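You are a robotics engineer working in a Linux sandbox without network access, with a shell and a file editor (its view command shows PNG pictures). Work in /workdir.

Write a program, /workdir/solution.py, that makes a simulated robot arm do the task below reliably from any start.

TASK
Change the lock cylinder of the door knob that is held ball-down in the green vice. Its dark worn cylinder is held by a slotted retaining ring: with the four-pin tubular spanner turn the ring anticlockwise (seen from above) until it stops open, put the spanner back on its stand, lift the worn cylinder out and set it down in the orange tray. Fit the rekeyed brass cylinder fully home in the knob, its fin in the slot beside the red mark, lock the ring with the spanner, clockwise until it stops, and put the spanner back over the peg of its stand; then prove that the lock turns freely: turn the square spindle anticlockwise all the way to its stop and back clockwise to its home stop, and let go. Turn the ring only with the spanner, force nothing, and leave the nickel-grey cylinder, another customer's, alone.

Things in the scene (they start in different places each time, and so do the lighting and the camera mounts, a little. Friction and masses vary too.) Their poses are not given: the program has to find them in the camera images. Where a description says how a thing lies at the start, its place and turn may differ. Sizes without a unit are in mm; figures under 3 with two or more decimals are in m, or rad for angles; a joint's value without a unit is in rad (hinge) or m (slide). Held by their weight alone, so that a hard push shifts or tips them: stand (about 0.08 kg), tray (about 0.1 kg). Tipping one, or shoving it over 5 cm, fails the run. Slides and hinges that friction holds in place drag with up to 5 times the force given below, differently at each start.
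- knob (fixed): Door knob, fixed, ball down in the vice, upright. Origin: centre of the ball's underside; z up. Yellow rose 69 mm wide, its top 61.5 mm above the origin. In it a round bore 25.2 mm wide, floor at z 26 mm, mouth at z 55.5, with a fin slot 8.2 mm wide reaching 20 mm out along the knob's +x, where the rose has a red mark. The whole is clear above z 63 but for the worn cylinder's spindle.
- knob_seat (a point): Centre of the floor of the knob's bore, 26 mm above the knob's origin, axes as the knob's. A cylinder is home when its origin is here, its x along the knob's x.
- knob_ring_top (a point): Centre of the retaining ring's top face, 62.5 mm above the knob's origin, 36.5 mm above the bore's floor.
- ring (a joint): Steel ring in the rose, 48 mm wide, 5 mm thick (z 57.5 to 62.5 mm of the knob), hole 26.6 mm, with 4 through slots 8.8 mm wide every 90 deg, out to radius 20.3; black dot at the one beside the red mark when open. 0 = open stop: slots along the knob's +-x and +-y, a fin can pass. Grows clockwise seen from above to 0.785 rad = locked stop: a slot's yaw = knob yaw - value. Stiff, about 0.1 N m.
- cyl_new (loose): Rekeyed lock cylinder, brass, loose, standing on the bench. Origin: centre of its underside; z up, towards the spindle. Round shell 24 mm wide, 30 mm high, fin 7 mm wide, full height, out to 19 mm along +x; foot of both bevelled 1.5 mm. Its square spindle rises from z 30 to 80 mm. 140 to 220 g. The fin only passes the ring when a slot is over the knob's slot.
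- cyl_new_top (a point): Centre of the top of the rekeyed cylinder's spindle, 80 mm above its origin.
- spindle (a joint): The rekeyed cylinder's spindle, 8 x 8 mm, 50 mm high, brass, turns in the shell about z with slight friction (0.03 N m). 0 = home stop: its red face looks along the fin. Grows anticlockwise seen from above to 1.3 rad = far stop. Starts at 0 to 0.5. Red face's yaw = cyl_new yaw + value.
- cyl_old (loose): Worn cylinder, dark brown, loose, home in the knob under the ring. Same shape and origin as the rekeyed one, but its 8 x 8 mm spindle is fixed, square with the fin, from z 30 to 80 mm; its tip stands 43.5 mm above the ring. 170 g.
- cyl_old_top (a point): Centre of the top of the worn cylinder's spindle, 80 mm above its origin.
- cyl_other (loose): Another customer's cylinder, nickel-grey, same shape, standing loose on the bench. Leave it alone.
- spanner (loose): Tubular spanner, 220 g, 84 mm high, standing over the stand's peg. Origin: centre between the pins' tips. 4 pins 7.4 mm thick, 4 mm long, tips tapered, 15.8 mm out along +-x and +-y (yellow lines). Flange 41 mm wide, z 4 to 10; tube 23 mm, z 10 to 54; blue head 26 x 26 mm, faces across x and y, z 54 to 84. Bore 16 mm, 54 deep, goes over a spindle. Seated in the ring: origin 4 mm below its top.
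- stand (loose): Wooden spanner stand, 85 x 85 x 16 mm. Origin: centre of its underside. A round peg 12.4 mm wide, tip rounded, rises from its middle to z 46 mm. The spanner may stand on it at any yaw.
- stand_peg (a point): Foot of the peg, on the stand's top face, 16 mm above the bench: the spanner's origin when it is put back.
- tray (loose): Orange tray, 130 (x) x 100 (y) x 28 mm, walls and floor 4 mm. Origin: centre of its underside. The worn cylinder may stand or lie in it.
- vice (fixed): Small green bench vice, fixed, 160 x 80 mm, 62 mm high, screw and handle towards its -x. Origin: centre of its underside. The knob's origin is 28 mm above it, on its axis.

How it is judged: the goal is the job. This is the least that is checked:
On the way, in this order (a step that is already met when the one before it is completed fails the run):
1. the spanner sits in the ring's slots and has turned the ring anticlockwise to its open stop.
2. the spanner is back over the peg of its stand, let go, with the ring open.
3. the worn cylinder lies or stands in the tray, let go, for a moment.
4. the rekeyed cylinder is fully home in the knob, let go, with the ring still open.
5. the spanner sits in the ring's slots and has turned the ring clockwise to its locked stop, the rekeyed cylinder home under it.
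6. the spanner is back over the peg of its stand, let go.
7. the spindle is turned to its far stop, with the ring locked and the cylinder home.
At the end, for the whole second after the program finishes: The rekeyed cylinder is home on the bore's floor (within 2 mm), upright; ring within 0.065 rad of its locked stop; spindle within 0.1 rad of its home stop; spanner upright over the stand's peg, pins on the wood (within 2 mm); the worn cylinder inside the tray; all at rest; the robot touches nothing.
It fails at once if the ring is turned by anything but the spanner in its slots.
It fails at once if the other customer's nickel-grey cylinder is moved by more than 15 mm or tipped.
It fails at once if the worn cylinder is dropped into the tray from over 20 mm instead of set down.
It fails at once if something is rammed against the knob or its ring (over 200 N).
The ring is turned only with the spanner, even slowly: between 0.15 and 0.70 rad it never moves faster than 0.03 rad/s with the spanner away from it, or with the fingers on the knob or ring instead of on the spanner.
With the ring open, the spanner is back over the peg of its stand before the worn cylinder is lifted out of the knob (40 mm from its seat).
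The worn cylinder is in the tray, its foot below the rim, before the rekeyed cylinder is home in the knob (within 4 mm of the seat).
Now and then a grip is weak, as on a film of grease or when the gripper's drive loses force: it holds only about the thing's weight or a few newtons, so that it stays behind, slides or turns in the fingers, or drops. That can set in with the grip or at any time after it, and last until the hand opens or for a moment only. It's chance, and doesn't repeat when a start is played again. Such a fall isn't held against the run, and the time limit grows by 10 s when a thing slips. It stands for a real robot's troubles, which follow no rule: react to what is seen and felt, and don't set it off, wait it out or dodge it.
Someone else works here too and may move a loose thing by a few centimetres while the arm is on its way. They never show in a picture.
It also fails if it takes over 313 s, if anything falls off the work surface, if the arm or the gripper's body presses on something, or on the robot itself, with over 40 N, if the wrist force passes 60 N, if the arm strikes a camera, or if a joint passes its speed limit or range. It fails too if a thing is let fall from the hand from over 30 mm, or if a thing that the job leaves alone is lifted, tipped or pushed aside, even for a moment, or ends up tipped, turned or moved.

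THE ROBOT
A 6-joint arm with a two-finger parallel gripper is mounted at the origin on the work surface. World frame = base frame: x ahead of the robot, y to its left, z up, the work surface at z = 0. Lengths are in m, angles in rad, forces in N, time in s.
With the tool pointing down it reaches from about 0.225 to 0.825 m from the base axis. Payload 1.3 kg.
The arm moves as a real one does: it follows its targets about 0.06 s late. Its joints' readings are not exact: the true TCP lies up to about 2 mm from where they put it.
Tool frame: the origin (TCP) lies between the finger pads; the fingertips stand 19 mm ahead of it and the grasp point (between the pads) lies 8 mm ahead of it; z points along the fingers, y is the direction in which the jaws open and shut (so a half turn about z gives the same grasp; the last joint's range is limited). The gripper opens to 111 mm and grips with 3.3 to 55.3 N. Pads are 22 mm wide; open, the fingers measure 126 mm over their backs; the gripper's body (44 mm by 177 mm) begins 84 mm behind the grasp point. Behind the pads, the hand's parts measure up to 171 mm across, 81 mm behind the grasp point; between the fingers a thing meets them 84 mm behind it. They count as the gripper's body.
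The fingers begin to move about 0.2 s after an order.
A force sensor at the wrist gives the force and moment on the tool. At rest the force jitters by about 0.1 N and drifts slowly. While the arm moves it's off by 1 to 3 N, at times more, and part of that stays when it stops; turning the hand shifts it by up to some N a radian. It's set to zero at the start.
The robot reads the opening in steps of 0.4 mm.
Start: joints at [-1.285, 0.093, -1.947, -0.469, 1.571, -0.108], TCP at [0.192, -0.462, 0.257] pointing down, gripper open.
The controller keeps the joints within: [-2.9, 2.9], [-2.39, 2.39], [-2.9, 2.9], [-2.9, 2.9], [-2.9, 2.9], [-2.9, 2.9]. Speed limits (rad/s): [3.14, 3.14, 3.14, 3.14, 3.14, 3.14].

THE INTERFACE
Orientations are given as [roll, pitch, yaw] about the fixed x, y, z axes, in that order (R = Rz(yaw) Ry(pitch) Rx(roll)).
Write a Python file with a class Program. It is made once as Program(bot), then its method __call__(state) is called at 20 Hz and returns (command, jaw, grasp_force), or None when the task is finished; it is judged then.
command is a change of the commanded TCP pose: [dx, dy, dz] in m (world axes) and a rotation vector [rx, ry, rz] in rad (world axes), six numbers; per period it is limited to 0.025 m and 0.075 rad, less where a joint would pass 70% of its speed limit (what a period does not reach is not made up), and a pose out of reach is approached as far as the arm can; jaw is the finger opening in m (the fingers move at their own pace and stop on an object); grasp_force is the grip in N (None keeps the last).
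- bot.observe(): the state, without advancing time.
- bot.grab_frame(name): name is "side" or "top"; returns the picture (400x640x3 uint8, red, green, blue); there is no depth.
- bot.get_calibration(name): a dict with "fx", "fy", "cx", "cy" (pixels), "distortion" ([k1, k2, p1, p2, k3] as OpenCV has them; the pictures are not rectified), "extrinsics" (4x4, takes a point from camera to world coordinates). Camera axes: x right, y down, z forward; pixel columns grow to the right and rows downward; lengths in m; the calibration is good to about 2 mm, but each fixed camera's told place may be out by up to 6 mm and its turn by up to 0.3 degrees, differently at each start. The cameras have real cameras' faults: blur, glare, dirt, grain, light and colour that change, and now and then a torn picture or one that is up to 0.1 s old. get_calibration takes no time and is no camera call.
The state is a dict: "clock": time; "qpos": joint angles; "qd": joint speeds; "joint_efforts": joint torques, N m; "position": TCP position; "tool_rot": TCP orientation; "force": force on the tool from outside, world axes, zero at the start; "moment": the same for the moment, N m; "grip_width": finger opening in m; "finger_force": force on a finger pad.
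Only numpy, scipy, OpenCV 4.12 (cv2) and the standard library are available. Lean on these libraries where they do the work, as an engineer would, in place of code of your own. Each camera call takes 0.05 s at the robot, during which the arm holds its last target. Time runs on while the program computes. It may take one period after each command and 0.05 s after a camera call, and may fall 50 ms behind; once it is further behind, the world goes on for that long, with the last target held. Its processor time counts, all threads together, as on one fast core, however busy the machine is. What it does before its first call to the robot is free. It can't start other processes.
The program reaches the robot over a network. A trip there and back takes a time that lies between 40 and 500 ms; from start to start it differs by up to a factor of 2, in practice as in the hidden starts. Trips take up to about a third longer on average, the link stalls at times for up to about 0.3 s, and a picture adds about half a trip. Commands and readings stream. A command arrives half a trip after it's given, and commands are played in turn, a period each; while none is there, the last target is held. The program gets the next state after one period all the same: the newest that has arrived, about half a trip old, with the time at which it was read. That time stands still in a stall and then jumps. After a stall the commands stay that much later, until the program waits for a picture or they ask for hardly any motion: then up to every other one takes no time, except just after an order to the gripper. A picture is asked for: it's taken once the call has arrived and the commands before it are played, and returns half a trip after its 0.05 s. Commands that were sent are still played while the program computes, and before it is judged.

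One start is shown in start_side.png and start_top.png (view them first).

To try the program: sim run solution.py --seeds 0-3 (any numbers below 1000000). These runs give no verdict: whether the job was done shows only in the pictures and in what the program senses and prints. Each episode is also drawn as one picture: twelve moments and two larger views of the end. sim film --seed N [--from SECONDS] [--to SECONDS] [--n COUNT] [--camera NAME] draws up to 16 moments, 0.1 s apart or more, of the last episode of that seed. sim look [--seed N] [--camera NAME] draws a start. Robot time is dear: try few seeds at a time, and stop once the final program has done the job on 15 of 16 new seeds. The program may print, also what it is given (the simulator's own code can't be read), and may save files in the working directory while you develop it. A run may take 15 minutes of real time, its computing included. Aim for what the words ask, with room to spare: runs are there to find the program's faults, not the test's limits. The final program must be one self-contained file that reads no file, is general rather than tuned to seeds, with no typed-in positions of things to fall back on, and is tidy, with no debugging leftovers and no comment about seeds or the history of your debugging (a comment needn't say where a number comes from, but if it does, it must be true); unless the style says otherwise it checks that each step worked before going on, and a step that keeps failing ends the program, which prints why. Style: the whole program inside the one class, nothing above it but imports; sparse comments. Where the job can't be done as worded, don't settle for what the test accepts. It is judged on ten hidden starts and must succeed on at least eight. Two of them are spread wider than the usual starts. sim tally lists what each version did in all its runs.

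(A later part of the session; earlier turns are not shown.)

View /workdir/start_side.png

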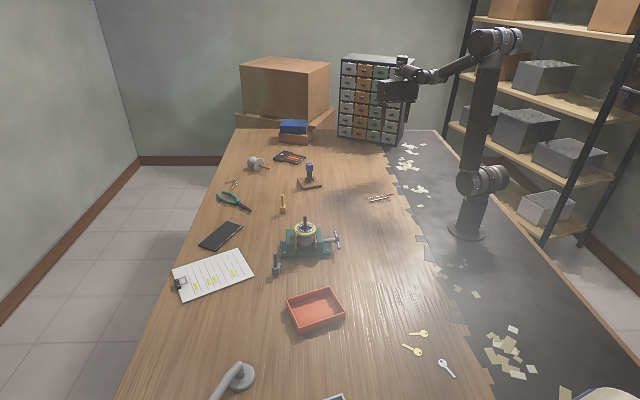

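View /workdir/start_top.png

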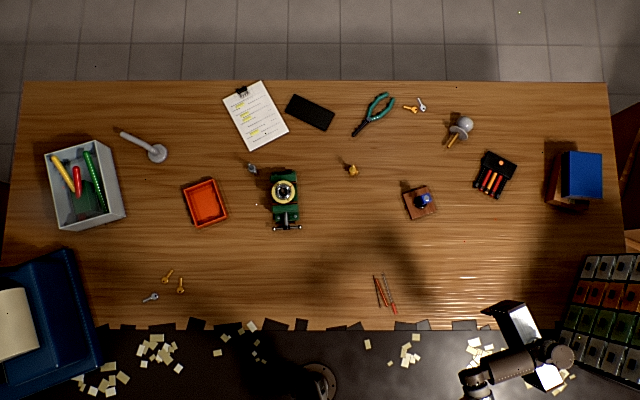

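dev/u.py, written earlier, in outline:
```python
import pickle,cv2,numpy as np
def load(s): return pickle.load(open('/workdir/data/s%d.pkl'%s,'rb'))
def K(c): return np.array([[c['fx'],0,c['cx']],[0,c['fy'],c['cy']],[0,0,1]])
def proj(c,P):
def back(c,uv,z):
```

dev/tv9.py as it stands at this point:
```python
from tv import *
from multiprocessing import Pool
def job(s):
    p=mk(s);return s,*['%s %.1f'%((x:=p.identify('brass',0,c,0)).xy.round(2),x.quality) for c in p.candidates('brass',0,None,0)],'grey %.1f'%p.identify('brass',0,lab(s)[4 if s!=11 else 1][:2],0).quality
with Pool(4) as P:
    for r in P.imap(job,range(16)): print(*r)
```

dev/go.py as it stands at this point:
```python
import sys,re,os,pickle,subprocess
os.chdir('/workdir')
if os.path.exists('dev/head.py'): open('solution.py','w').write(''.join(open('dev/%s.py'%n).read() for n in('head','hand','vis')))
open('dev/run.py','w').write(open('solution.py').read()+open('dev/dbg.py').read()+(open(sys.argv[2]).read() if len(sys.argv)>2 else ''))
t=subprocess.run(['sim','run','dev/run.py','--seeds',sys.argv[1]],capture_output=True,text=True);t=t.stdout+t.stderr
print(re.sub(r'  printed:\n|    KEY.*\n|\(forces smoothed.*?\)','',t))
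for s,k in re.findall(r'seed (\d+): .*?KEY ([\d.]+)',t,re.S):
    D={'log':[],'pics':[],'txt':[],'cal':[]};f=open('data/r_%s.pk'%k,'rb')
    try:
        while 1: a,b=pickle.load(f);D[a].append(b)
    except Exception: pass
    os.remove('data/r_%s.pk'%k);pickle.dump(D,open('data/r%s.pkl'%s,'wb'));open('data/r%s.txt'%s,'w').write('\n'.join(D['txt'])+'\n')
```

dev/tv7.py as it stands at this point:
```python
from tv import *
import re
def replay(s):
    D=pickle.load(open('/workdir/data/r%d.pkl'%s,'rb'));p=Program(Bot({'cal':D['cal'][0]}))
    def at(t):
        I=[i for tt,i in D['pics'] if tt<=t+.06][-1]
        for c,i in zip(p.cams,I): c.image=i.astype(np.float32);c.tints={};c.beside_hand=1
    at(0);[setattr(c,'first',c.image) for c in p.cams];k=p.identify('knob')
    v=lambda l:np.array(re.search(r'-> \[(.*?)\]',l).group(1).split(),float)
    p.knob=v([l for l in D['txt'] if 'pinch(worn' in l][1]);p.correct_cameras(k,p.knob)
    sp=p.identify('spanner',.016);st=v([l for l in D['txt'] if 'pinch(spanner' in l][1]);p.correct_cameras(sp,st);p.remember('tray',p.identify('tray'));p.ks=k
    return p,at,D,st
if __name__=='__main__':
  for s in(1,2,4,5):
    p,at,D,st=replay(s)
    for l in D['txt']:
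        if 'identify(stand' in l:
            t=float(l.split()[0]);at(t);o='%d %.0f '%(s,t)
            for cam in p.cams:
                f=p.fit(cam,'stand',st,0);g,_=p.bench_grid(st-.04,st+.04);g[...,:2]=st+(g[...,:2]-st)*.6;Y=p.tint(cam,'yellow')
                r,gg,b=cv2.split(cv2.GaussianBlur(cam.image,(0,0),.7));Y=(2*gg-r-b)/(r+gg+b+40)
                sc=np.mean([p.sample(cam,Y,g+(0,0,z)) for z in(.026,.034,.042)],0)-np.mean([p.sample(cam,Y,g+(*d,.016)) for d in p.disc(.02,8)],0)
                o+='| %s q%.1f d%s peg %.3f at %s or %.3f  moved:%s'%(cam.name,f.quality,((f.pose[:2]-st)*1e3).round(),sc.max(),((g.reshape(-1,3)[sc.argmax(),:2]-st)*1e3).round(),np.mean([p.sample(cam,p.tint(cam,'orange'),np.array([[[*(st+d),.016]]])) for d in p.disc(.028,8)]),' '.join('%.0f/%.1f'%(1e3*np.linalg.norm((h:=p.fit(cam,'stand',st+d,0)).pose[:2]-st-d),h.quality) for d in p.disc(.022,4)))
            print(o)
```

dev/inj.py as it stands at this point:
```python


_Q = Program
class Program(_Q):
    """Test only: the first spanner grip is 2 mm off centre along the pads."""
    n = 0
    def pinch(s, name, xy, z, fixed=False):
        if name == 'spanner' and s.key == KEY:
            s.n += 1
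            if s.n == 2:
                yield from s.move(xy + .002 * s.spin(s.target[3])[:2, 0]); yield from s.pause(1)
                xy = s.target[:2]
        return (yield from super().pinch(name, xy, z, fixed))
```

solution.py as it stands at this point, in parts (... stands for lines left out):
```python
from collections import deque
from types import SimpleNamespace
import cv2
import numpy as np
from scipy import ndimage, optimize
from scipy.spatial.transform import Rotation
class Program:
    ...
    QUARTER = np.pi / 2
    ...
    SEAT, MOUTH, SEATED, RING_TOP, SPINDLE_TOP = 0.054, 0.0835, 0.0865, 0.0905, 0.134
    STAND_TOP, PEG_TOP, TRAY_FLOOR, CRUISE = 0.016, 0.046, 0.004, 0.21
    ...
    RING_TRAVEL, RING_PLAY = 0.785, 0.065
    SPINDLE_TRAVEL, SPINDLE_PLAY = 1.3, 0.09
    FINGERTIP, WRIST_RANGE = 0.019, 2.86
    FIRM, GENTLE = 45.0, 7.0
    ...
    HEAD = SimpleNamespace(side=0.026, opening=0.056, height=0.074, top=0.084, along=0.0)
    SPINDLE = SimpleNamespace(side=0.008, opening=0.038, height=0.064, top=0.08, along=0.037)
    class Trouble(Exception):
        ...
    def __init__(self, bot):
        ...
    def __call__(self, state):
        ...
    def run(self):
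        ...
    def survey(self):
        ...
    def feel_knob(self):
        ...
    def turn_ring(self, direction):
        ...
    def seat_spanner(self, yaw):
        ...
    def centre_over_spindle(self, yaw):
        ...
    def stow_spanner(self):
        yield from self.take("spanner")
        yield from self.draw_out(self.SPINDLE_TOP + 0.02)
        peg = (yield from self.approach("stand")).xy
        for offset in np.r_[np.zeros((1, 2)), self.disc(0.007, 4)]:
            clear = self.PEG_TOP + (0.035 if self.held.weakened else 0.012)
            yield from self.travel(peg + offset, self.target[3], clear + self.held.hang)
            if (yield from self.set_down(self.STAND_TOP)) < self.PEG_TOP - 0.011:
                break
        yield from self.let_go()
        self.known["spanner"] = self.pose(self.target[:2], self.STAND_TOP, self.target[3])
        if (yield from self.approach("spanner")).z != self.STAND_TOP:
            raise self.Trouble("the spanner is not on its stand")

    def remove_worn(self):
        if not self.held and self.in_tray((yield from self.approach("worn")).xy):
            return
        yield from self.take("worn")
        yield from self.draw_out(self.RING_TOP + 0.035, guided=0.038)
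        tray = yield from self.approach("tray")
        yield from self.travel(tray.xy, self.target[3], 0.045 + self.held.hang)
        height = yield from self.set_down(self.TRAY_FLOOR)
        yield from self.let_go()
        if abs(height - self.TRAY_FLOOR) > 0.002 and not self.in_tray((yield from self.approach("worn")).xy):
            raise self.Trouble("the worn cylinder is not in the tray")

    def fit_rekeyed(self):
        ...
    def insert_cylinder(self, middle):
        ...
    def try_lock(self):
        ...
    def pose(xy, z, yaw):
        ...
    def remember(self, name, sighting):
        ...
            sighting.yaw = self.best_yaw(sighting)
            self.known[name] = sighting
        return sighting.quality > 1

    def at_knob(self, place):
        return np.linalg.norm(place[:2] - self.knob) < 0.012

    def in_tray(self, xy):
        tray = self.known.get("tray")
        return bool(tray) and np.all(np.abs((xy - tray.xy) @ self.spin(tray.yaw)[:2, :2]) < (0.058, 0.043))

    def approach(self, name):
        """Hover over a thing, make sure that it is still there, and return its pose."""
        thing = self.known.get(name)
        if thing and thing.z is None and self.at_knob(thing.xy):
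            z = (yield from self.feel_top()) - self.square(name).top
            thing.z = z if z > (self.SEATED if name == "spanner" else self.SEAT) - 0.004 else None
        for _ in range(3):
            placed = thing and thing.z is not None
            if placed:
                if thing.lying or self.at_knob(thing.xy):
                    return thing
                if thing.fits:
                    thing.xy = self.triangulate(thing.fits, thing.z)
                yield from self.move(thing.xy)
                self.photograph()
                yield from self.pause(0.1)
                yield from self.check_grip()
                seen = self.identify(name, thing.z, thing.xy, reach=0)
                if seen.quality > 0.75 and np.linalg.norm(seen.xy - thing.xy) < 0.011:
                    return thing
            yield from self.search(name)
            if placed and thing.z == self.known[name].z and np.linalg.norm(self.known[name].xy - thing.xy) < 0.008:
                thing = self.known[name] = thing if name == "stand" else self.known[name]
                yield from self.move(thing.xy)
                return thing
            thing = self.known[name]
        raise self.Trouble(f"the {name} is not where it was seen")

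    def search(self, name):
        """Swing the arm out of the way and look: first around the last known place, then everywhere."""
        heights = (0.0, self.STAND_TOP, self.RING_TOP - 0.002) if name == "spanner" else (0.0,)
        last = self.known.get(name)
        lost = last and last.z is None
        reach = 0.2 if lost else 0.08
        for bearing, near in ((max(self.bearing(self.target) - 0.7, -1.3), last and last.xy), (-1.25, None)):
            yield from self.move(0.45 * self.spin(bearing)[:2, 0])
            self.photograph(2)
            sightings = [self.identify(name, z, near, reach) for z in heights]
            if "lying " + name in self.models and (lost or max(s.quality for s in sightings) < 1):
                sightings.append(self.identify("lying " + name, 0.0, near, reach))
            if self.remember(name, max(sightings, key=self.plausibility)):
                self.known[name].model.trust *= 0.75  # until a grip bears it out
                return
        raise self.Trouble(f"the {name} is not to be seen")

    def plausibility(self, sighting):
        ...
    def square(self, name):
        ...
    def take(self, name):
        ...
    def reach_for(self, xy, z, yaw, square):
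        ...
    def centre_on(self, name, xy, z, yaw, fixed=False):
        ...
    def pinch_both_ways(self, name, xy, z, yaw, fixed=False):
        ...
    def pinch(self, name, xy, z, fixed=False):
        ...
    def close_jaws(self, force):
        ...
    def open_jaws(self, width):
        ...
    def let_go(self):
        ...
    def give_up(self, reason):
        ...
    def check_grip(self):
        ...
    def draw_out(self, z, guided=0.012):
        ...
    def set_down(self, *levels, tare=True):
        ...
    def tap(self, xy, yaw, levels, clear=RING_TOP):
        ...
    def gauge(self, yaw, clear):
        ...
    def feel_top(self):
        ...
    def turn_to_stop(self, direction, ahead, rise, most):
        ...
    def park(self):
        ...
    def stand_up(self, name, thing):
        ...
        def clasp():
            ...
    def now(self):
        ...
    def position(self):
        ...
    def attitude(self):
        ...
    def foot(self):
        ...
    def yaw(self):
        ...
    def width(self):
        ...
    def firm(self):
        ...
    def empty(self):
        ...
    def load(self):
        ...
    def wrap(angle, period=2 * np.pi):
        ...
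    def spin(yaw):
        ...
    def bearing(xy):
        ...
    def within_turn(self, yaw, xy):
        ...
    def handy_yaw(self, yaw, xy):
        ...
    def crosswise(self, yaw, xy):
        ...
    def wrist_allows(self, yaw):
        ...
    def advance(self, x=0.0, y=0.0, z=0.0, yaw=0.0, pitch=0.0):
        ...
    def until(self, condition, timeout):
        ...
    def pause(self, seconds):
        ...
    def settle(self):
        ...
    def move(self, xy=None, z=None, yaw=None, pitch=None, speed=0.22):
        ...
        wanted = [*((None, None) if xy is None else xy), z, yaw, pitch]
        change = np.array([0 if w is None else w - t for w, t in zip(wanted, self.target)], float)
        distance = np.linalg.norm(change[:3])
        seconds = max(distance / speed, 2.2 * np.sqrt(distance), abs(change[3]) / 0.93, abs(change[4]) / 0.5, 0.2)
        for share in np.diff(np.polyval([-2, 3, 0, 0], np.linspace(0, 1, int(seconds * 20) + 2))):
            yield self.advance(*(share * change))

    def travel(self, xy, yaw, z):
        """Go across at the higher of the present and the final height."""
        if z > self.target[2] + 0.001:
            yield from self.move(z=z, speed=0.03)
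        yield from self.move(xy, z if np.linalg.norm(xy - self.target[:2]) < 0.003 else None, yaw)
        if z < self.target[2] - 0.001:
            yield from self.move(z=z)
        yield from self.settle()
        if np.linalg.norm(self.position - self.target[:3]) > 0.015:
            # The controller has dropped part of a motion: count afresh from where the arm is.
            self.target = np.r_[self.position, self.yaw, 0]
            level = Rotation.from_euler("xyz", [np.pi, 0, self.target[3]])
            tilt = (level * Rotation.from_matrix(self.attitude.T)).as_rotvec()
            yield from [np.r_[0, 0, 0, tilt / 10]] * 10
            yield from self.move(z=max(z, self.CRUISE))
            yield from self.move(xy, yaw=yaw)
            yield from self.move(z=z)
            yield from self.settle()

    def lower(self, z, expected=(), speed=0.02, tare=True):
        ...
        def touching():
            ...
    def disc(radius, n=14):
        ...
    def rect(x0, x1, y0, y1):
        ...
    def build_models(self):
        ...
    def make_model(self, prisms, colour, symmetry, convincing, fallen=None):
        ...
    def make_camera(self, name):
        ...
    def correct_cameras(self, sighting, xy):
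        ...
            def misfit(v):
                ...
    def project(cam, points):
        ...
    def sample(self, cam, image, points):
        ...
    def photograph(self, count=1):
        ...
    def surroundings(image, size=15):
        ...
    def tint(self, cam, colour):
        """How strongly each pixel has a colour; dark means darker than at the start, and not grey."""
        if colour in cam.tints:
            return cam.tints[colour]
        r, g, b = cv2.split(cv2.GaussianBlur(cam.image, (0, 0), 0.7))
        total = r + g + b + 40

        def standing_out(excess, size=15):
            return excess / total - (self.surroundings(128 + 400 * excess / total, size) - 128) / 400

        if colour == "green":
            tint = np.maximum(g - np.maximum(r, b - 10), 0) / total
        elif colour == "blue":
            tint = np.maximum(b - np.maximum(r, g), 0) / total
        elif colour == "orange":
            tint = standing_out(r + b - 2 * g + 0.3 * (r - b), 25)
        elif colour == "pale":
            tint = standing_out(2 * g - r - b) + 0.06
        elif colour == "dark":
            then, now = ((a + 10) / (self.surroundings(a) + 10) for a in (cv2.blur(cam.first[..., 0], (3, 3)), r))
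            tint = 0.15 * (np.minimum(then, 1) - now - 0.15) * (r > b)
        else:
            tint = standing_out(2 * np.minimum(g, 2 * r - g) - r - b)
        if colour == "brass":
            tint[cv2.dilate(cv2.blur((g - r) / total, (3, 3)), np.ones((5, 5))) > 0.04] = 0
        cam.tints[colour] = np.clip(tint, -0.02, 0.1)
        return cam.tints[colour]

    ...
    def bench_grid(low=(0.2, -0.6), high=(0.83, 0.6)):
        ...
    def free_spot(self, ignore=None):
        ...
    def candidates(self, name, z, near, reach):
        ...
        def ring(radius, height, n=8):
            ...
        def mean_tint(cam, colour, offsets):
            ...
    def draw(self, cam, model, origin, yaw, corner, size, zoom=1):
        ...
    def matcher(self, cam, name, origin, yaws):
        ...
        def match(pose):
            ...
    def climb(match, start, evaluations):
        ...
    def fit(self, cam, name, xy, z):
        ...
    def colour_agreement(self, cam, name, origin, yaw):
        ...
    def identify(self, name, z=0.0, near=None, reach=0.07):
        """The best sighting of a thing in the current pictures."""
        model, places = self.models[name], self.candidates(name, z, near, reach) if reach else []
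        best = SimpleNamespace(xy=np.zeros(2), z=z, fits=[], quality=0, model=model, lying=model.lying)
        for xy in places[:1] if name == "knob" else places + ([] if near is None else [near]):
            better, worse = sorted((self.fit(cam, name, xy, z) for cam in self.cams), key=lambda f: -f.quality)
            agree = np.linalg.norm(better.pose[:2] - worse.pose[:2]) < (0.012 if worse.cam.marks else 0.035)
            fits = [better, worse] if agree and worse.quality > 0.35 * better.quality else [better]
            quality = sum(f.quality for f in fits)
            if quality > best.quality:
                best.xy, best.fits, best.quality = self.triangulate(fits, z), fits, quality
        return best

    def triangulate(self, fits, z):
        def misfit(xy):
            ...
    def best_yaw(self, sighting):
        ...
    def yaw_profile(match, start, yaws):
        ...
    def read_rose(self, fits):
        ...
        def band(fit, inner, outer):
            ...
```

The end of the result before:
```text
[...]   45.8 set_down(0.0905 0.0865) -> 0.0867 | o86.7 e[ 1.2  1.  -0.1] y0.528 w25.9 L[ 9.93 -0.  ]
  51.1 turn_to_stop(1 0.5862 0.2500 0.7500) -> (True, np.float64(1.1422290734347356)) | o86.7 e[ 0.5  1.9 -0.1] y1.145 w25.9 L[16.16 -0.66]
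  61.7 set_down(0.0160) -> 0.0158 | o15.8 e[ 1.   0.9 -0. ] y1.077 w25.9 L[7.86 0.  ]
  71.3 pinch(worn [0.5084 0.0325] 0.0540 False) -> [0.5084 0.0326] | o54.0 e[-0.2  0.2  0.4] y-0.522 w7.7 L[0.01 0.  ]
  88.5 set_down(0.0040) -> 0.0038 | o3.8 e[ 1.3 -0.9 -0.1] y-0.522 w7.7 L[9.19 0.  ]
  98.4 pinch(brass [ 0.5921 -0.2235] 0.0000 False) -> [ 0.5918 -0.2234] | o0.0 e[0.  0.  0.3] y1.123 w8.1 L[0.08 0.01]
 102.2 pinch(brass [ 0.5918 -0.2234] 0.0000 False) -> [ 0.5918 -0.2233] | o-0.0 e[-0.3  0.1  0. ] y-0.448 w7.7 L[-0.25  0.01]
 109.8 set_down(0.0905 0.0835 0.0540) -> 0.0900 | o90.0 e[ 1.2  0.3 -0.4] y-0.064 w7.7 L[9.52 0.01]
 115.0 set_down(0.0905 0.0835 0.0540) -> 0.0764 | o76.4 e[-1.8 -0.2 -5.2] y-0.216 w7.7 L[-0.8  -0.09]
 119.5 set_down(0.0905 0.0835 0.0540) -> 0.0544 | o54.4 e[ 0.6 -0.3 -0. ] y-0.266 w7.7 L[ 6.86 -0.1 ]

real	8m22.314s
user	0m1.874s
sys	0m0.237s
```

```bash
cd /workdir; python3 - <<'E'
s=open('solution.py').read()
def R(a,b):
    global s
    assert s.count(a)==1,(a,s.count(a)); s=s.replace(a,b)
R('''        if colour == "brass":
''','''        if colour == "brass":  # neither grey nor the vice's green edge
            tint = np.minimum(tint, standing_out(g - b) + 0.03)
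''')
R("quality = sum(f.quality for f in fits)","quality = np.linalg.norm([f.quality for f in fits])")
R('''                if seen.quality > 0.75 and np.linalg.norm(seen.xy - thing.xy) < 0.011:''','''                same_view = [old for old in thing.fits if any(old.cam is new.cam for new in seen.fits)]
                expected = self.triangulate(same_view, thing.z) if same_view else thing.xy
                if seen.quality > 0.7 and np.linalg.norm(seen.xy - expected) < 0.009:''')
open('solution.py','w').write(s)
import sys;sys.path.insert(0,'dev');from u import *
np.set_printoptions(precision=3,suppress=True)
for sd,t in((2,75.1),(8,75.6),(9,8.6),(3,74.6)):
    L=pickle.load(open('data/r%d.pkl'%sd,'rb'))['log'];T=np.array([l[1]['clock'] for l in L]);P=np.array([l[1]['position'] for l in L]);tr=lab(sd)[3]*[1,1,0]
    print(sd,[(dt,(lambda p:np.array([np.linalg.norm(p-tr),np.linalg.norm((p-tr)[:2])]))(np.array([np.interp(t+dt,T,P[:,i]) for i in range(3)]))) for dt in(-1,-.5,0)])
E
OMP_NUM_THREADS=1 python3 dev/tv9.py; grep -E "tray" data/r8.txt | cut -c1-180
```

```text
2 [(-1, array([0.428, 0.383])), (-0.5, array([0.311, 0.244])), (0, array([0.212, 0.084]))]
8 [(-1, array([0.392, 0.343])), (-0.5, array([0.312, 0.246])), (0, array([0.212, 0.087]))]
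9 [(-1, array([0.215, 0.14 ])), (-0.5, array([0.214, 0.14 ])), (0, array([0.212, 0.141]))]
3 [(-1, array([0.393, 0.347])), (-0.5, array([0.394, 0.347])), (0, array([0.328, 0.268]))]
0 [ 0.67 -0.21] 2.7 [0.31 0.47] 0.5 [0.78 0.2 ] 0.1 [ 0.67 -0.15] 0.0 grey 0.0
1 [ 0.7  -0.13] 2.3 [0.31 0.46] 0.6 [0.77 0.23] 0.0 [ 0.61 -0.12] 0.3 grey 0.0
2 [0.53 0.24] 2.1 [0.29 0.42] 1.1 [ 0.49 -0.19] 0.0 grey 0.0
3 [ 0.62 -0.22] 2.3 [0.32 0.45] 0.9 [ 0.56 -0.07] 0.2 [ 0.6  -0.09] 0.3 grey 0.0
4 [0.6  0.32] 2.1 [0.31 0.46] 0.7 [0.29 0.42] 0.6 grey 0.0
5 [ 0.55 -0.12] 2.7 [0.45 0.29] 0.5 [0.37 0.24] 0.4 [0.45 0.29] 0.5 grey 0.0
6 [0.54 0.15] 2.4 [0.31 0.46] 0.8 grey 0.0
7 [ 0.57 -0.13] 2.4 [0.31 0.45] 0.6 [0.31 0.47] 0.8 grey 0.0
8 [ 0.59 -0.23] 2.0 [0.79 0.19] 0.6 [0.31 0.47] 0.6 grey 0.0
9 [ 0.63 -0.26] 2.2 [ 0.63 -0.26] 2.1 [0.46 0.19] 0.0 grey 0.0
10 [ 0.55 -0.28] 3.0 [0.31 0.46] 0.8 [0.31 0.46] 0.8 [ 0.63 -0.11] 0.0 grey 0.2
11 [ 0.47 -0.18] 0.0 [ 0.53 -0.07] 0.3 [ 0.49 -0.07] 0.5 [ 0.52 -0.19] 0.6 [0.53 0.09] 1.9 grey 0.0
12 [ 0.57 -0.1 ] 2.4 [0.31 0.47] 0.6 [0.79 0.2 ] 0.3 [ 0.57 -0.1 ] 1.8 grey 0.0
13 [0.61 0.13] 2.3 [ 0.6  -0.15] 0.1 [0.79 0.2 ] 0.5 grey 0.0
14 [ 0.55 -0.15] 2.4 [0.31 0.47] 0.8 [0.28 0.41] 1.0 grey 0.0
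15 [ 0.55 -0.15] 1.5 [0.8  0.21] 0.7 [0.31 0.46] 0.5 [0.43 0.  ] 0.0 grey 0.0
  21.4 identify(tray 0.0000) -> S([ 0.4346 -0.297 ] z0.000 q3.8 yaw 9.00 s[ 0.4344 -0.298  -0.0904] q2.1 t[ 0.4347 -0.2967 -0.0831] q1.7) | o149.1 e[ -1.2   1.  -60.9] y-0.524 w57.
  76.8 identify(tray 0.0000 [ 0.4347 -0.2966]) -> S([ 0.4437 -0.285 ] z0.000 q2.0 yaw 9.00 s[ 0.4437 -0.285  -0.0791] q2.0) | o126.0 e[0.2 0.6 0.5] y-0.523 w7.7 L[-1.63 -0.  ]
  78.4 identify(tray 0.0000 [ 0.4347 -0.2966] 0.0800) -> S([ 0.4432 -0.2839] z0.000 q3.7 yaw 9.00 t[ 0.443  -0.2839 -0.0833] q1.9 s[ 0.4437 -0.2842 -0.0911] q1.8) | o125.9 e[33.4 1
  78.4 search(tray) -> None | o125.9 e[33.4 14.4  0.4] y-0.527 w7.7 L[-2.24 -0.  ]
  83.4 identify(tray 0.0000 [ 0.4432 -0.2839]) -> S([ 0.4436 -0.2845] z0.000 q2.0 yaw 9.00 s[ 0.4436 -0.2845 -0.0924] q2.0) | o126.0 e[0.  0.5 0.5] y-0.522 w7.7 L[-1.84 -0.  ]
```

```bash
cd /workdir; python3 - <<'E'
s=open('solution.py').read()
def R(a,b):
    global s
    assert s.count(a)==1,(a,s.count(a)); s=s.replace(a,b)
R('''    def approach(self, name):
        """Hover over a thing,''','''    def approach(self, name, closely=True):
        """Hover over a thing,''')
R('''                yield from self.move(thing.xy)
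                self.photograph()
''','''                yield from self.cross(thing.xy)
                if closely:
                    above = self.PEG_TOP + self.held.hang if self.held else thing.z + 0.084 + self.FINGERTIP
                    yield from self.move(z=above + (0.04 if self.held and self.held.weakened else 0.027))
                self.photograph()
''')
R('''if (yield from self.approach("spanner")).z''','''if (yield from self.approach("spanner", closely=False)).z''')
R("yield from self.move(0.45 * self.spin(bearing)[:2, 0])","yield from self.cross(0.45 * self.spin(bearing)[:2, 0])")
R('''    def travel(self, xy, yaw, z):
        """Go across at the higher of the present and the final height."""
        if z > self.target[2] + 0.001:
            yield from self.move(z=z, speed=0.03)
        yield from self.move(xy, z if np.linalg.norm(xy - self.target[:2]) < 0.003 else None, yaw)
''','''    def cross(self, xy, yaw=None):
        """Go across, high enough to clear everything on the bench."""
        safe = self.CRUISE
        if self.held:
            safe = self.held.hang + (self.SPINDLE_TOP + 0.02 if self.held.name == "spanner" else self.RING_TOP + 0.035)
        if self.target[2] < safe - 0.001 and np.linalg.norm(xy - self.target[:2]) > 0.015:
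            yield from self.move(z=safe)
        yield from self.move(xy, yaw=yaw)

    def travel(self, xy, yaw, z):
        if np.linalg.norm(xy - self.target[:2]) > 0.015:
            yield from self.cross(xy, yaw)
        if z > self.target[2] + 0.001:
            yield from self.move(z=z, speed=0.03)
        yield from self.move(xy, z if np.linalg.norm(xy - self.target[:2]) < 0.003 else None, yaw)
''')
R('''        peg = (yield from self.approach("stand")).xy
        for offset in np.r_[np.zeros((1, 2)), self.disc(0.007, 4)]:
''','''        for offset in np.r_[np.zeros((2, 2)), self.disc(0.007, 4)]:
            if self.foot < self.PEG_TOP + 0.02:
                yield from self.move(z=self.PEG_TOP + 0.04 + self.held.hang, speed=0.04)
            peg = (yield from self.approach("stand")).xy
''')
R('''        height = yield from self.set_down(self.TRAY_FLOOR)
''','''        height = yield from self.set_down(self.TRAY_FLOOR)
        if height > self.TRAY_FLOOR + 0.018:
            yield from self.move(z=self.target[2] + 0.04)
            yield from self.travel((yield from self.approach("tray")).xy, self.target[3], 0.06 + self.held.hang)
            height = yield from self.set_down(self.TRAY_FLOOR)
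''')
R('''        if not self.held and self.in_tray((yield from self.approach("worn")).xy):
            return
''','''        if not self.held and (yield from self.worn_in_tray()):
            return
''')
R('''not self.in_tray((yield from self.approach("worn")).xy):''','''not (yield from self.worn_in_tray()):''')
R('''    def in_tray(self, xy):
        tray =''','''    def worn_in_tray(self):
        xy = (yield from self.approach("worn", closely=False)).xy
        tray =''')
open('solution.py','w').write(s)
import sys;sys.path.insert(0,'dev');from u import *
k=lambda n:'%.5f'%load(n)['cal']['top']['extrinsics'][0][3]
open('dev/inj.py','w').write('''

_Q = Program
class Program(_Q):
    """Test only: off-centre spanner grip and a wrong slot yaw; short slides of each part in the fingers."""
    n = 0
    done = ()
    left = 0
    def pinch(s, name, xy, z, fixed=False):
        if name == 'spanner' and s.key == '%s':
            s.n += 1
            if s.n in (2, 4):
                yield from s.move(xy + (.0025 if s.n == 2 else .0015) * s.spin(s.target[3])[:2, 0]); yield from s.pause(1)
                xy = s.target[:2]
                if s.n == 4: s.slot_yaw += .2
        return (yield from super().pinch(name, xy, z, fixed))
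    def draw_out(s, *a, **k):
        yield from super().draw_out(*a, **k)
        if s.key == '%s' and s.held.name not in s.done:
            s.done += (s.held.name,); s.held.hang -= {'spanner': .004, 'worn': .012, 'brass': .011}[s.held.name]
'''%(k(10),k(12)))
E
time python3 dev/go.py 10,12,13,1 dev/inj.py; for s in 10 12; do echo = $s; grep -E "set_down|centre_over|gauge|turn_to|search|feel_top|pinch.worn" data/r$s.txt | cut -c1-170; done; grep -hE "identify.*\]\) " data/r{10,12,13,1}.txt | cut -c1-150
```

```text
seed 10: ran (217.01 s, 2.23 s of it while the program computed)
  peaks : {'wrist_N': 12.21, 'joint_speed': 0.48}
    Cylinder changed and lock proved after 215 s.
seed 12: ran (242.17 s, 3.27 s of it while the program computed)
  peaks : {'wrist_N': 15.99, 'joint_speed': 0.5}
    Cylinder changed and lock proved after 240 s.
seed 13: ran (208.85 s, 2.86 s of it while the program computed)
  peaks : {'wrist_N': 11.98, 'joint_speed': 0.47}; upsets: ['tray was moved 32 mm at 10.2 s']
    Cylinder changed and lock proved after 207 s.
seed 1: ran (173.45 s, 2.32 s of it while the program computed)
  peaks : {'wrist_N': 9.83, 'joint_speed': 0.55}
    Cylinder changed and lock proved after 172 s.
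seed 1 drawn, picture: /workdir/pics/film_41_1.png
seed 10 drawn, picture: /workdir/pics/film_41_10.png
seed 12 drawn, picture: /workdir/pics/film_41_12.png
seed 13 drawn, picture: /workdir/pics/film_41_13.png
4 run

= 10
  13.8 pinch(worn [ 0.5932 -0.0457] 0.0540 True) -> [ 0.5933 -0.0457] | o54.0 e[-0.1  0.3  0.4] y-1.379 w7.7 L[-0.94  0.01]
  19.8 pinch(worn [ 0.5933 -0.0457] 0.0540 True) -> [ 0.5935 -0.0468] | o54.0 e[-0.6 -0.2  0.2] y0.192 w7.7 L[-1.52  0.01]
  59.2 set_down(0.0905 0.0865) -> 0.0866 | o86.6 e[ 1.1 -0.8 -0. ] y-0.450 w25.9 L[8.3  0.09]
  65.3 turn_to_stop(1 0.7066 0.2500 0.7500) -> (True, np.float64(0.2962571826428834)) | o86.7 e[1.7 0.3 0. ] y0.298 w25.9 L[ 6.12 -0.43]
  76.2 set_down(0.0160) -> 0.0159 | o15.9 e[ 1.1  0.8 -0.1] y0.231 w25.9 L[8.89 0.01]
  86.7 pinch(worn [ 0.5935 -0.0468] 0.0540 False) -> [ 0.5935 -0.047 ] | o54.0 e[-0.3  0.1  0.4] y0.191 w7.7 L[0.02 0.  ]
  98.0 set_down(0.0040) -> 0.0041 | o4.1 e[ 1.4 -0.9 -0. ] y0.192 w7.7 L[ 8.18 -0.  ]
 120.6 set_down(0.0905 0.0835 0.0540) -> 0.0854 | o85.4 e[-0.7  0.5 -4.7] y0.646 w7.7 L[ 0.3  -0.04]
 123.5 set_down(0.0905 0.0835 0.0540) -> 0.0897 | o89.7 e[ 1.8  1.2 -0.3] y0.613 w7.7 L[9.48 0.01]
 127.6 set_down(0.0905 0.0835 0.0540) -> 0.0899 | o89.9 e[ 2.  -0.2 -0.2] y0.493 w7.7 L[ 9.99 -0.03]
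 131.6 set_down(0.0905 0.0835 0.0540) -> 0.0900 | o90.0 e[ 2.7 -0.  -0.3] y0.358 w7.7 L[10.4   0.03]
 135.8 set_down(0.0905 0.0835 0.0540) -> 0.0900 | o90.0 e[ 1.7 -0.1 -0.3] y0.208 w7.7 L[10.08  0.04]
 144.2 set_down(0.0905 0.0835 0.0540) -> 0.0539 | o53.9 e[ 0.4 -0.5 -0.1] y0.806 w7.7 L[10.79 -0.  ]
 171.2 set_down(0.0905 0.0865) -> 0.0866 | o86.6 e[ 1.1  0.1 -0. ] y0.231 w25.9 L[ 8.02 -0.02]
 177.3 turn_to_stop(-1 0.8660 0.2500 0.7500) -> (True, np.float64(-0.6540099696160605)) | o86.6 e[ 0.8 -0.1 -0.1] y-0.656 w25.9 L[9.79 0.4 ]
 188.4 set_down(0.0160) -> 0.0159 | o15.9 e[ 1.1  0.8 -0.1] y-0.589 w25.9 L[ 8.55 -0.01]
 205.2 turn_to_stop(1 0.7988 0.1000 0.2500) -> (True, np.float64(0.09613801712269764)) | o54.0 e[-0.3 -0.4  0.4] y0.098 w7.7 L[ 2.44 -0.17]
 212.6 turn_to_stop(-1 1.4800 0.1000 0.2500) -> (True, np.float64(-1.4292181324909718)) | o54.0 e[-0.2  0.8  0.4] y-1.432 w7.7 L[2.1  0.16]
= 12
  14.6 pinch(worn [0.6134 0.0835] 0.0540 True) -> [0.6126 0.0832] | o54.0 e[ 0.1 -0.1 -0.2] y-1.188 w8.1 L[0.87 0.  ]
  20.7 pinch(worn [0.6126 0.0832] 0.0540 True) -> [0.6126 0.0834] | o54.0 e[-0.3 -0.2  0.3] y0.383 w7.7 L[ 0.33 -0.02]
  50.4 set_down(0.0905 0.0865) -> 0.0903 | o90.3 e[-0.4 -0.2 -0.1] y-0.079 w25.9 L[11.99 -0.16]
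  57.1 centre_over_spindle(-0.0768) -> [0.6117 0.0835] | o101.8 e[-0.6  1.7  0.3] y-0.075 w25.9 L[0.35 0.02]
  60.6 set_down(0.0905 0.0865) -> 0.0903 | o90.3 e[ 0.2 -0.3 -0.1] y-0.079 w25.9 L[12.37 -0.13]
  65.0 set_down(0.0905) -> 0.0942 | o94.2 e[ 1.8  0.4 -0.2] y0.523 w25.9 L[11.85  0.02]
  65.0 gauge(0.5232 0.0943) -> None | o90.5 e[ 1.8  0.4 -0.2] y0.523 w25.9 L[11.85  0.02]
  69.3 set_down(0.0905 0.0865) -> 0.0902 | o90.2 e[ 2.3  0.5 -0.2] y0.024 w25.9 L[10.42 -0.02]
  73.8 set_down(0.0905 0.0865) -> 0.0866 | o86.6 e[ 0.  -0.3 -0.1] y-0.175 w25.9 L[10.28  0.13]
  79.8 turn_to_stop(1 0.6229 0.2500 0.7500) -> (True, np.float64(0.4804409147614491)) | o86.7 e[-0.  -0.9 -0.1] y0.480 w25.9 L[10.3  -0.51]
  88.3 search(stand) -> None | o155.7 e[110.7  24.6   1.7] y0.425 w25.9 L[-0.6   0.01]
  98.3 set_down(0.0160) -> 0.0162 | o16.2 e[ 1.1 -1.1 -0.1] y0.415 w25.9 L[ 9.13 -0.01]
 109.3 pinch(worn [0.6126 0.0834] 0.0540 False) -> [0.6126 0.0833] | o54.0 e[-0.2 -0.   0.3] y0.383 w7.7 L[0.06 0.01]
 119.4 set_down(0.0040) -> 0.0159 | o15.9 e[2.  1.3 0. ] y0.383 w7.7 L[9.25 0.01]
 123.0 search(worn) -> None | o213.3 e[16.3 64.5  3.3] y0.378 w41.7 L[0.94 0.  ]
 151.8 set_down(0.0905 0.0835 0.0540) -> 0.0990 | o99.0 e[ 2.1  1.5 -1.8] y-0.730 w7.7 L[11.28  0.  ]
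 156.1 set_down(0.0905) -> 0.1004 | o100.4 e[ 1.   1.  -0.5] y-0.141 w7.7 L[10.12 -0.03]
 156.1 gauge(-0.1330 0.1060) -> None | o90.5 e[ 1.   1.  -0.5] y-0.141 w7.7 L[10.12 -0.03]
 160.4 set_down(0.0905 0.0835 0.0540) -> 0.0900 | o90.0 e[ 1.4  0.2 -0.6] y-0.730 w7.7 L[10.1   0.01]
 167.8 set_down(0.0905 0.0835 0.0540) -> 0.0549 | o54.9 e[ 0.6 -0.5 -0.1] y-0.883 w7.7 L[12.61 -0.01]
 194.7 set_down(0.0905 0.0865) -> 0.0864 | o86.4 e[ 0.2 -1.  -0.1] y0.412 w25.9 L[ 9.83 -0.1 ]
 201.1 turn_to_stop(-1 0.8600 0.2500 0.7500) -> (True, np.float64(-0.4737888710917374)) | o86.3 e[-0.4 -0.  -0.1] y-0.474 w25.9 L[12.4   0.47]
 212.4 set_down(0.0160) -> 0.0159 | o15.9 e[ 1.2 -0.7 -0.1] y-0.409 w25.9 L[ 9.15 -0.01]
 230.3 turn_to_stop(1 1.1071 0.1000 0.2500) -> (True, np.float64(1.8600323932458045)) | o54.0 e[-0.2  0.   0.3] y1.862 w7.7 L[ 1.03 -0.16]
 237.6 turn_to_stop(-1 1.4800 0.1000 0.2500) -> (True, np.float64(0.3511956411047387)) | o54.1 e[ 0.1 -0.8  0.4] y0.348 w7.7 L[-0.32  0.15]
  21.4 identify(brass 0.0000 [ 0.5536 -0.2841]) -> S([ 0.5485 -0.2838] z0.000 q3.0 yaw 9.00 s[ 0.5492 -0.2874  0.4585] q2.2 t[ 0.5479 -0.283   0.4854]
  21.4 identify(brass 0.0000 [ 0.5486 -0.2791]) -> S([ 0.5486 -0.284 ] z0.000 q3.0 yaw 9.00 s[ 0.5491 -0.2879  0.4577] q2.3 t[ 0.5479 -0.2831  0.4979]
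  21.4 identify(brass 0.0000 [ 0.5436 -0.2841]) -> S([ 0.5486 -0.2839] z0.000 q3.0 yaw 9.00 s[ 0.5492 -0.2875  0.4581] q2.2 t[ 0.548  -0.2831  0.4936]
  21.4 identify(brass 0.0000 [ 0.5486 -0.2891]) -> S([ 0.5485 -0.2839] z0.000 q3.0 yaw 9.00 s[ 0.5489 -0.2878  0.3376] q2.3 t[ 0.548  -0.2831  0.5011]
  27.2 identify(spanner 0.0160 [0.5414 0.3612]) -> S([0.5413 0.361 ] z0.016 q1.6 yaw 9.00 t[0.5422 0.3615 0.3983] q1.2 s[0.5406 0.3605 0.3964] q1.1) |
  71.3 identify(stand 0.0000 [0.5432 0.3631]) -> S([0.5421 0.3629] z0.000 q1.3 yaw 9.00 s[0.5421 0.3629 0.3993] q1.3) | o73.2 e[-0.3  0.5  0.2] y0.231
  79.5 identify(spanner 0.0160 [0.5432 0.3631]) -> S([0.5445 0.3642] z0.016 q2.1 yaw 9.00 s[0.5442 0.3644 0.2339] q1.7 t[0.5454 0.3638 0.272 ] q1.3) |
  92.9 identify(tray 0.0000 [ 0.4069 -0.2729]) -> S([ 0.407  -0.2742] z0.000 q2.0 yaw 9.00 s[ 0.407  -0.2742  0.4497] q2.0) | o73.4 e[-0.2  0.4  0.4] 
 102.5 identify(brass 0.0000 [ 0.5489 -0.2834]) -> S([ 0.5499 -0.2869] z0.000 q2.2 yaw 9.00 s[ 0.5499 -0.2869  0.4501] q2.2) | o130.4 e[-0.1  0.1  0.4
 149.8 identify(spanner 0.0160 [0.5432 0.3631]) -> S([0.5443 0.3641] z0.016 q1.9 yaw 9.00 s[0.544  0.3642 0.2307] q1.5 t[0.5448 0.364  0.2971] q1.2) |
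 183.3 identify(stand 0.0000 [0.543  0.3634]) -> S([0.543  0.3634] z0.000 q1.2 yaw 9.00 s[0.543  0.3634 0.4157] q1.2) | o73.2 e[-0.4  0.5  0.2] y-0.58
 191.6 identify(spanner 0.0160 [0.543  0.3634]) -> S([0.5459 0.3654] z0.016 q1.7 yaw 9.00 s[0.5459 0.3654 0.9682] q1.7) | o211.7 e[-0.5  0.5  1.7] y-0
  22.3 identify(brass 0.0000 [ 0.5728 -0.0975]) -> S([ 0.5679 -0.0975] z0.000 q2.4 yaw 9.00 s[ 0.569  -0.0999  5.5882] q1.7 t[ 0.5669 -0.0969  5.8066]
  22.3 identify(brass 0.0000 [ 0.5678 -0.0925]) -> S([ 0.5677 -0.097 ] z0.000 q2.4 yaw 9.00 s[ 0.5689 -0.0999  5.6066] q1.7 t[ 0.5667 -0.0962  5.7592]
  22.3 identify(brass 0.0000 [ 0.5628 -0.0975]) -> S([ 0.5679 -0.097 ] z0.000 q2.4 yaw 9.00 s[ 0.5689 -0.0999  5.5977] q1.7 t[ 0.5669 -0.0962  5.7557]
  22.3 identify(brass 0.0000 [ 0.5678 -0.1025]) -> S([ 0.5678 -0.0976] z0.000 q2.4 yaw 9.00 s[ 0.5689 -0.1002  5.5904] q1.7 t[ 0.5668 -0.0969  5.7854]
  29.0 identify(spanner 0.0160 [ 0.4158 -0.3698]) -> S([ 0.417  -0.3757] z0.016 q1.2 yaw 9.00 s[ 0.417  -0.3757  1.1061] q1.2) | o146.4 e[-0.1  0.3  0
  86.3 identify(stand 0.0000 [ 0.4144 -0.3706]) -> S([ 0.4143 -0.3726] z0.000 q0.6 yaw 9.00 s[ 0.4143 -0.3726  1.2959] q0.6) | o73.3 e[-0.2  0.2  0.3]
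 101.7 identify(spanner 0.0160 [ 0.4144 -0.3706]) -> S([ 0.4159 -0.3695] z0.016 q1.6 yaw 9.00 s[ 0.4164 -0.3712  0.2281] q1.4 t[ 0.4145 -0.3685  0.526
 115.4 identify(tray 0.0000 [0.5339 0.3168]) -> S([0.5305 0.3123] z0.000 q1.9 yaw 9.00 s[ 0.5327  0.3165 -0.0491] q1.4 t[0.5274 0.3086 0.2254] q1.3) |
 129.2 identify(worn 0.0000 [0.5353 0.3195]) -> S([0.5341 0.3171] z0.000 q1.6 yaw 9.00 s[0.5339 0.3163 3.7384] q1.3 t[0.5345 0.3184 0.9771] q0.9) | o2
 133.3 identify(brass 0.0000 [ 0.5671 -0.0979]) -> S([ 0.5675 -0.0988] z0.000 q1.7 yaw 9.00 s[ 0.5675 -0.0988  5.6012] q1.7) | o130.4 e[-0.1  0.4  0.4
 173.9 identify(spanner 0.0160 [ 0.4144 -0.3706]) -> S([ 0.416 -0.369] z0.016 q1.9 yaw 9.00 s[ 0.4164 -0.3706  0.2205] q1.4 t[ 0.4157 -0.3688  0.4878]
 207.5 identify(stand 0.0000 [ 0.4153 -0.37  ]) -> S([ 0.4123 -0.3715] z0.000 q2.1 yaw 9.00 s[ 0.4123 -0.3715  1.2839] q2.1) | o73.4 e[-0.   0.3  0.4]
 215.5 identify(spanner 0.0160 [ 0.4153 -0.37  ]) -> S([ 0.416  -0.3688] z0.016 q1.8 yaw 9.00 s[ 0.4172 -0.3697  1.2481] q1.5 t[ 0.4148 -0.3685  1.257
  21.5 identify(brass 0.0000 [0.6099 0.13  ]) -> S([0.6049 0.1297] z0.000 q2.3 yaw 9.00 s[0.6045 0.1288 3.0607] q2.0 t[0.6067 0.1314 3.0655] q1.0) | o
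  21.5 identify(brass 0.0000 [0.6049 0.135 ]) -> S([0.605  0.1297] z0.000 q2.3 yaw 9.00 s[0.6045 0.1289 3.0619] q2.0 t[0.6068 0.1313 3.0368] q1.1) | o
  21.5 identify(brass 0.0000 [0.5999 0.13  ]) -> S([0.6048 0.1292] z0.000 q2.3 yaw 9.00 s[0.6044 0.1282 3.0274] q2.0 t[0.6067 0.1311 3.0451] q1.1) | o
  21.5 identify(brass 0.0000 [0.6049 0.125 ]) -> S([0.6049 0.1292] z0.000 q2.3 yaw 9.00 s[0.6045 0.1282 3.0475] q2.0 t[0.6066 0.1311 3.0387] q1.0) | o
  27.1 identify(spanner 0.0160 [ 0.4954 -0.2941]) -> S([ 0.4964 -0.2957] z0.016 q1.8 yaw 9.00 s[ 0.4957 -0.2966  0.2237] q1.5 t[ 0.4973 -0.2954  0.769
  55.9 identify(stand 0.0000 [ 0.495  -0.2937]) -> S([ 0.4927 -0.2918] z0.000 q2.4 yaw 9.00 s[ 0.4927 -0.2918 -0.043 ] q2.4) | o73.5 e[-0.   0.3  0.5]
  64.1 identify(spanner 0.0160 [ 0.495  -0.2937]) -> S([ 0.4964 -0.2952] z0.016 q1.9 yaw 9.00 s[ 0.4965 -0.2965  1.3446] q1.6 t[ 0.4961 -0.2948  1.395
  79.1 identify(tray 0.0000 [0.4814 0.1663]) -> S([0.4634 0.14  ] z0.000 q1.5 yaw 9.00 s[ 0.4634  0.14   -0.0953] q1.5) | o73.4 e[-0.3  0.2  0.4] y-0.
  87.7 identify(tray 0.0000 [0.4642 0.1394]) -> S([0.4633 0.1375] z0.000 q2.1 yaw 9.00 s[ 0.4633  0.1395 -0.0878] q1.9 t[ 0.4647  0.1318 -0.1084] q0.8
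  97.4 identify(brass 0.0000 [0.6048 0.1298]) -> S([0.604  0.1291] z0.000 q2.4 yaw 9.00 s[0.6039 0.1309 3.063 ] q2.2 t[0.6041 0.125  2.6265] q1.0) | o
 143.2 identify(spanner 0.0160 [ 0.495  -0.2937]) -> S([ 0.4962 -0.2965] z0.016 q1.6 yaw 9.00 s[ 0.4962 -0.2965  1.3277] q1.6) | o146.6 e[-0.   0.2  0
 175.9 identify(stand 0.0000 [ 0.495 -0.294]) -> S([ 0.493  -0.2906] z0.000 q2.3 yaw 9.00 s[ 0.493  -0.2906 -0.0347] q2.3) | o73.6 e[0.1 0.7 0.6] y-1.
 183.9 identify(spanner 0.0160 [ 0.495 -0.294]) -> S([ 0.4921 -0.2921] z0.016 q2.2 yaw 9.00 t[ 0.4924 -0.2919  0.4125] q1.5 s[ 0.4915 -0.2938  0.3792]
  20.1 identify(brass 0.0000 [ 0.704  -0.1292]) -> S([ 0.7036 -0.1331] z0.000 q2.3 yaw 9.00 t[ 0.704  -0.1328  2.1274] q1.8 s[ 0.7029 -0.135   2.3628]
  20.1 identify(brass 0.0000 [ 0.699  -0.1242]) -> S([ 0.7036 -0.1331] z0.000 q2.3 yaw 9.00 t[ 0.704  -0.1328  2.1286] q1.8 s[ 0.7028 -0.1345  2.3944]
  20.1 identify(brass 0.0000 [ 0.694  -0.1292]) -> S([ 0.6991 -0.1293] z0.000 q2.0 yaw 9.00 t[ 0.6961 -0.1279  5.1087] q1.5 s[ 0.7032 -0.1358  2.4129]
  20.1 identify(brass 0.0000 [ 0.699  -0.1342]) -> S([ 0.7037 -0.1331] z0.000 q2.3 yaw 9.00 t[ 0.7041 -0.1327  2.1905] q1.9 s[ 0.7031 -0.136   2.3151]
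  25.3 identify(spanner 0.0160 [0.5437 0.2964]) -> S([0.545  0.2961] z0.016 q1.6 yaw 9.00 s[0.5447 0.2942 0.4273] q1.4 t[0.5462 0.2998 0.4529] q0.9) |
  55.3 identify(stand 0.0000 [0.5434 0.297 ]) -> S([0.5415 0.2947] z0.000 q2.7 yaw 9.00 s[0.5415 0.2947 1.3303] q2.7) | o73.5 e[-0.3  0.8  0.5] y-0.11
  62.4 identify(spanner 0.0160 [0.5434 0.297 ]) -> S([0.5449 0.298 ] z0.016 q2.2 yaw 9.00 s[0.5449 0.2978 1.4815] q1.8 t[0.5449 0.2982 1.3746] q1.2) |
  74.1 identify(tray 0.0000 [ 0.5547 -0.2587]) -> S([ 0.5542 -0.2588] z0.000 q1.8 yaw 9.00 s[ 0.5542 -0.2588 -0.0471] q1.8) | o73.6 e[0.2 0.7 0.6] y-0
  83.0 identify(brass 0.0000 [ 0.7036 -0.1331]) -> S([ 0.7019 -0.1382] z0.000 q1.4 yaw 9.00 s[ 0.7019 -0.1382  2.1896] q1.4) | o130.7 e[-0.2  0.1  0.7
 110.0 identify(spanner 0.0160 [0.5434 0.297 ]) -> S([0.5449 0.2978] z0.016 q2.2 yaw 9.00 s[0.5448 0.2977 1.4661] q1.8 t[0.5451 0.2979 0.0325] q1.3) |
 141.8 identify(stand 0.0000 [0.5437 0.2975]) -> S([0.5432 0.2952] z0.000 q3.2 yaw 9.00 s[0.5427 0.296  1.3315] q2.9 t[0.5466 0.2924 1.2822] q1.3) | o
 148.9 identify(spanner 0.0160 [0.5437 0.2975]) -> S([0.5455 0.296 ] z0.016 q2.0 yaw 9.00 s[0.5454 0.2962 0.6128] q1.7 t[0.5462 0.2954 0.7858] q0.9) |

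real	10m29.548s
user	0m1.528s
sys	0m0.162s
```

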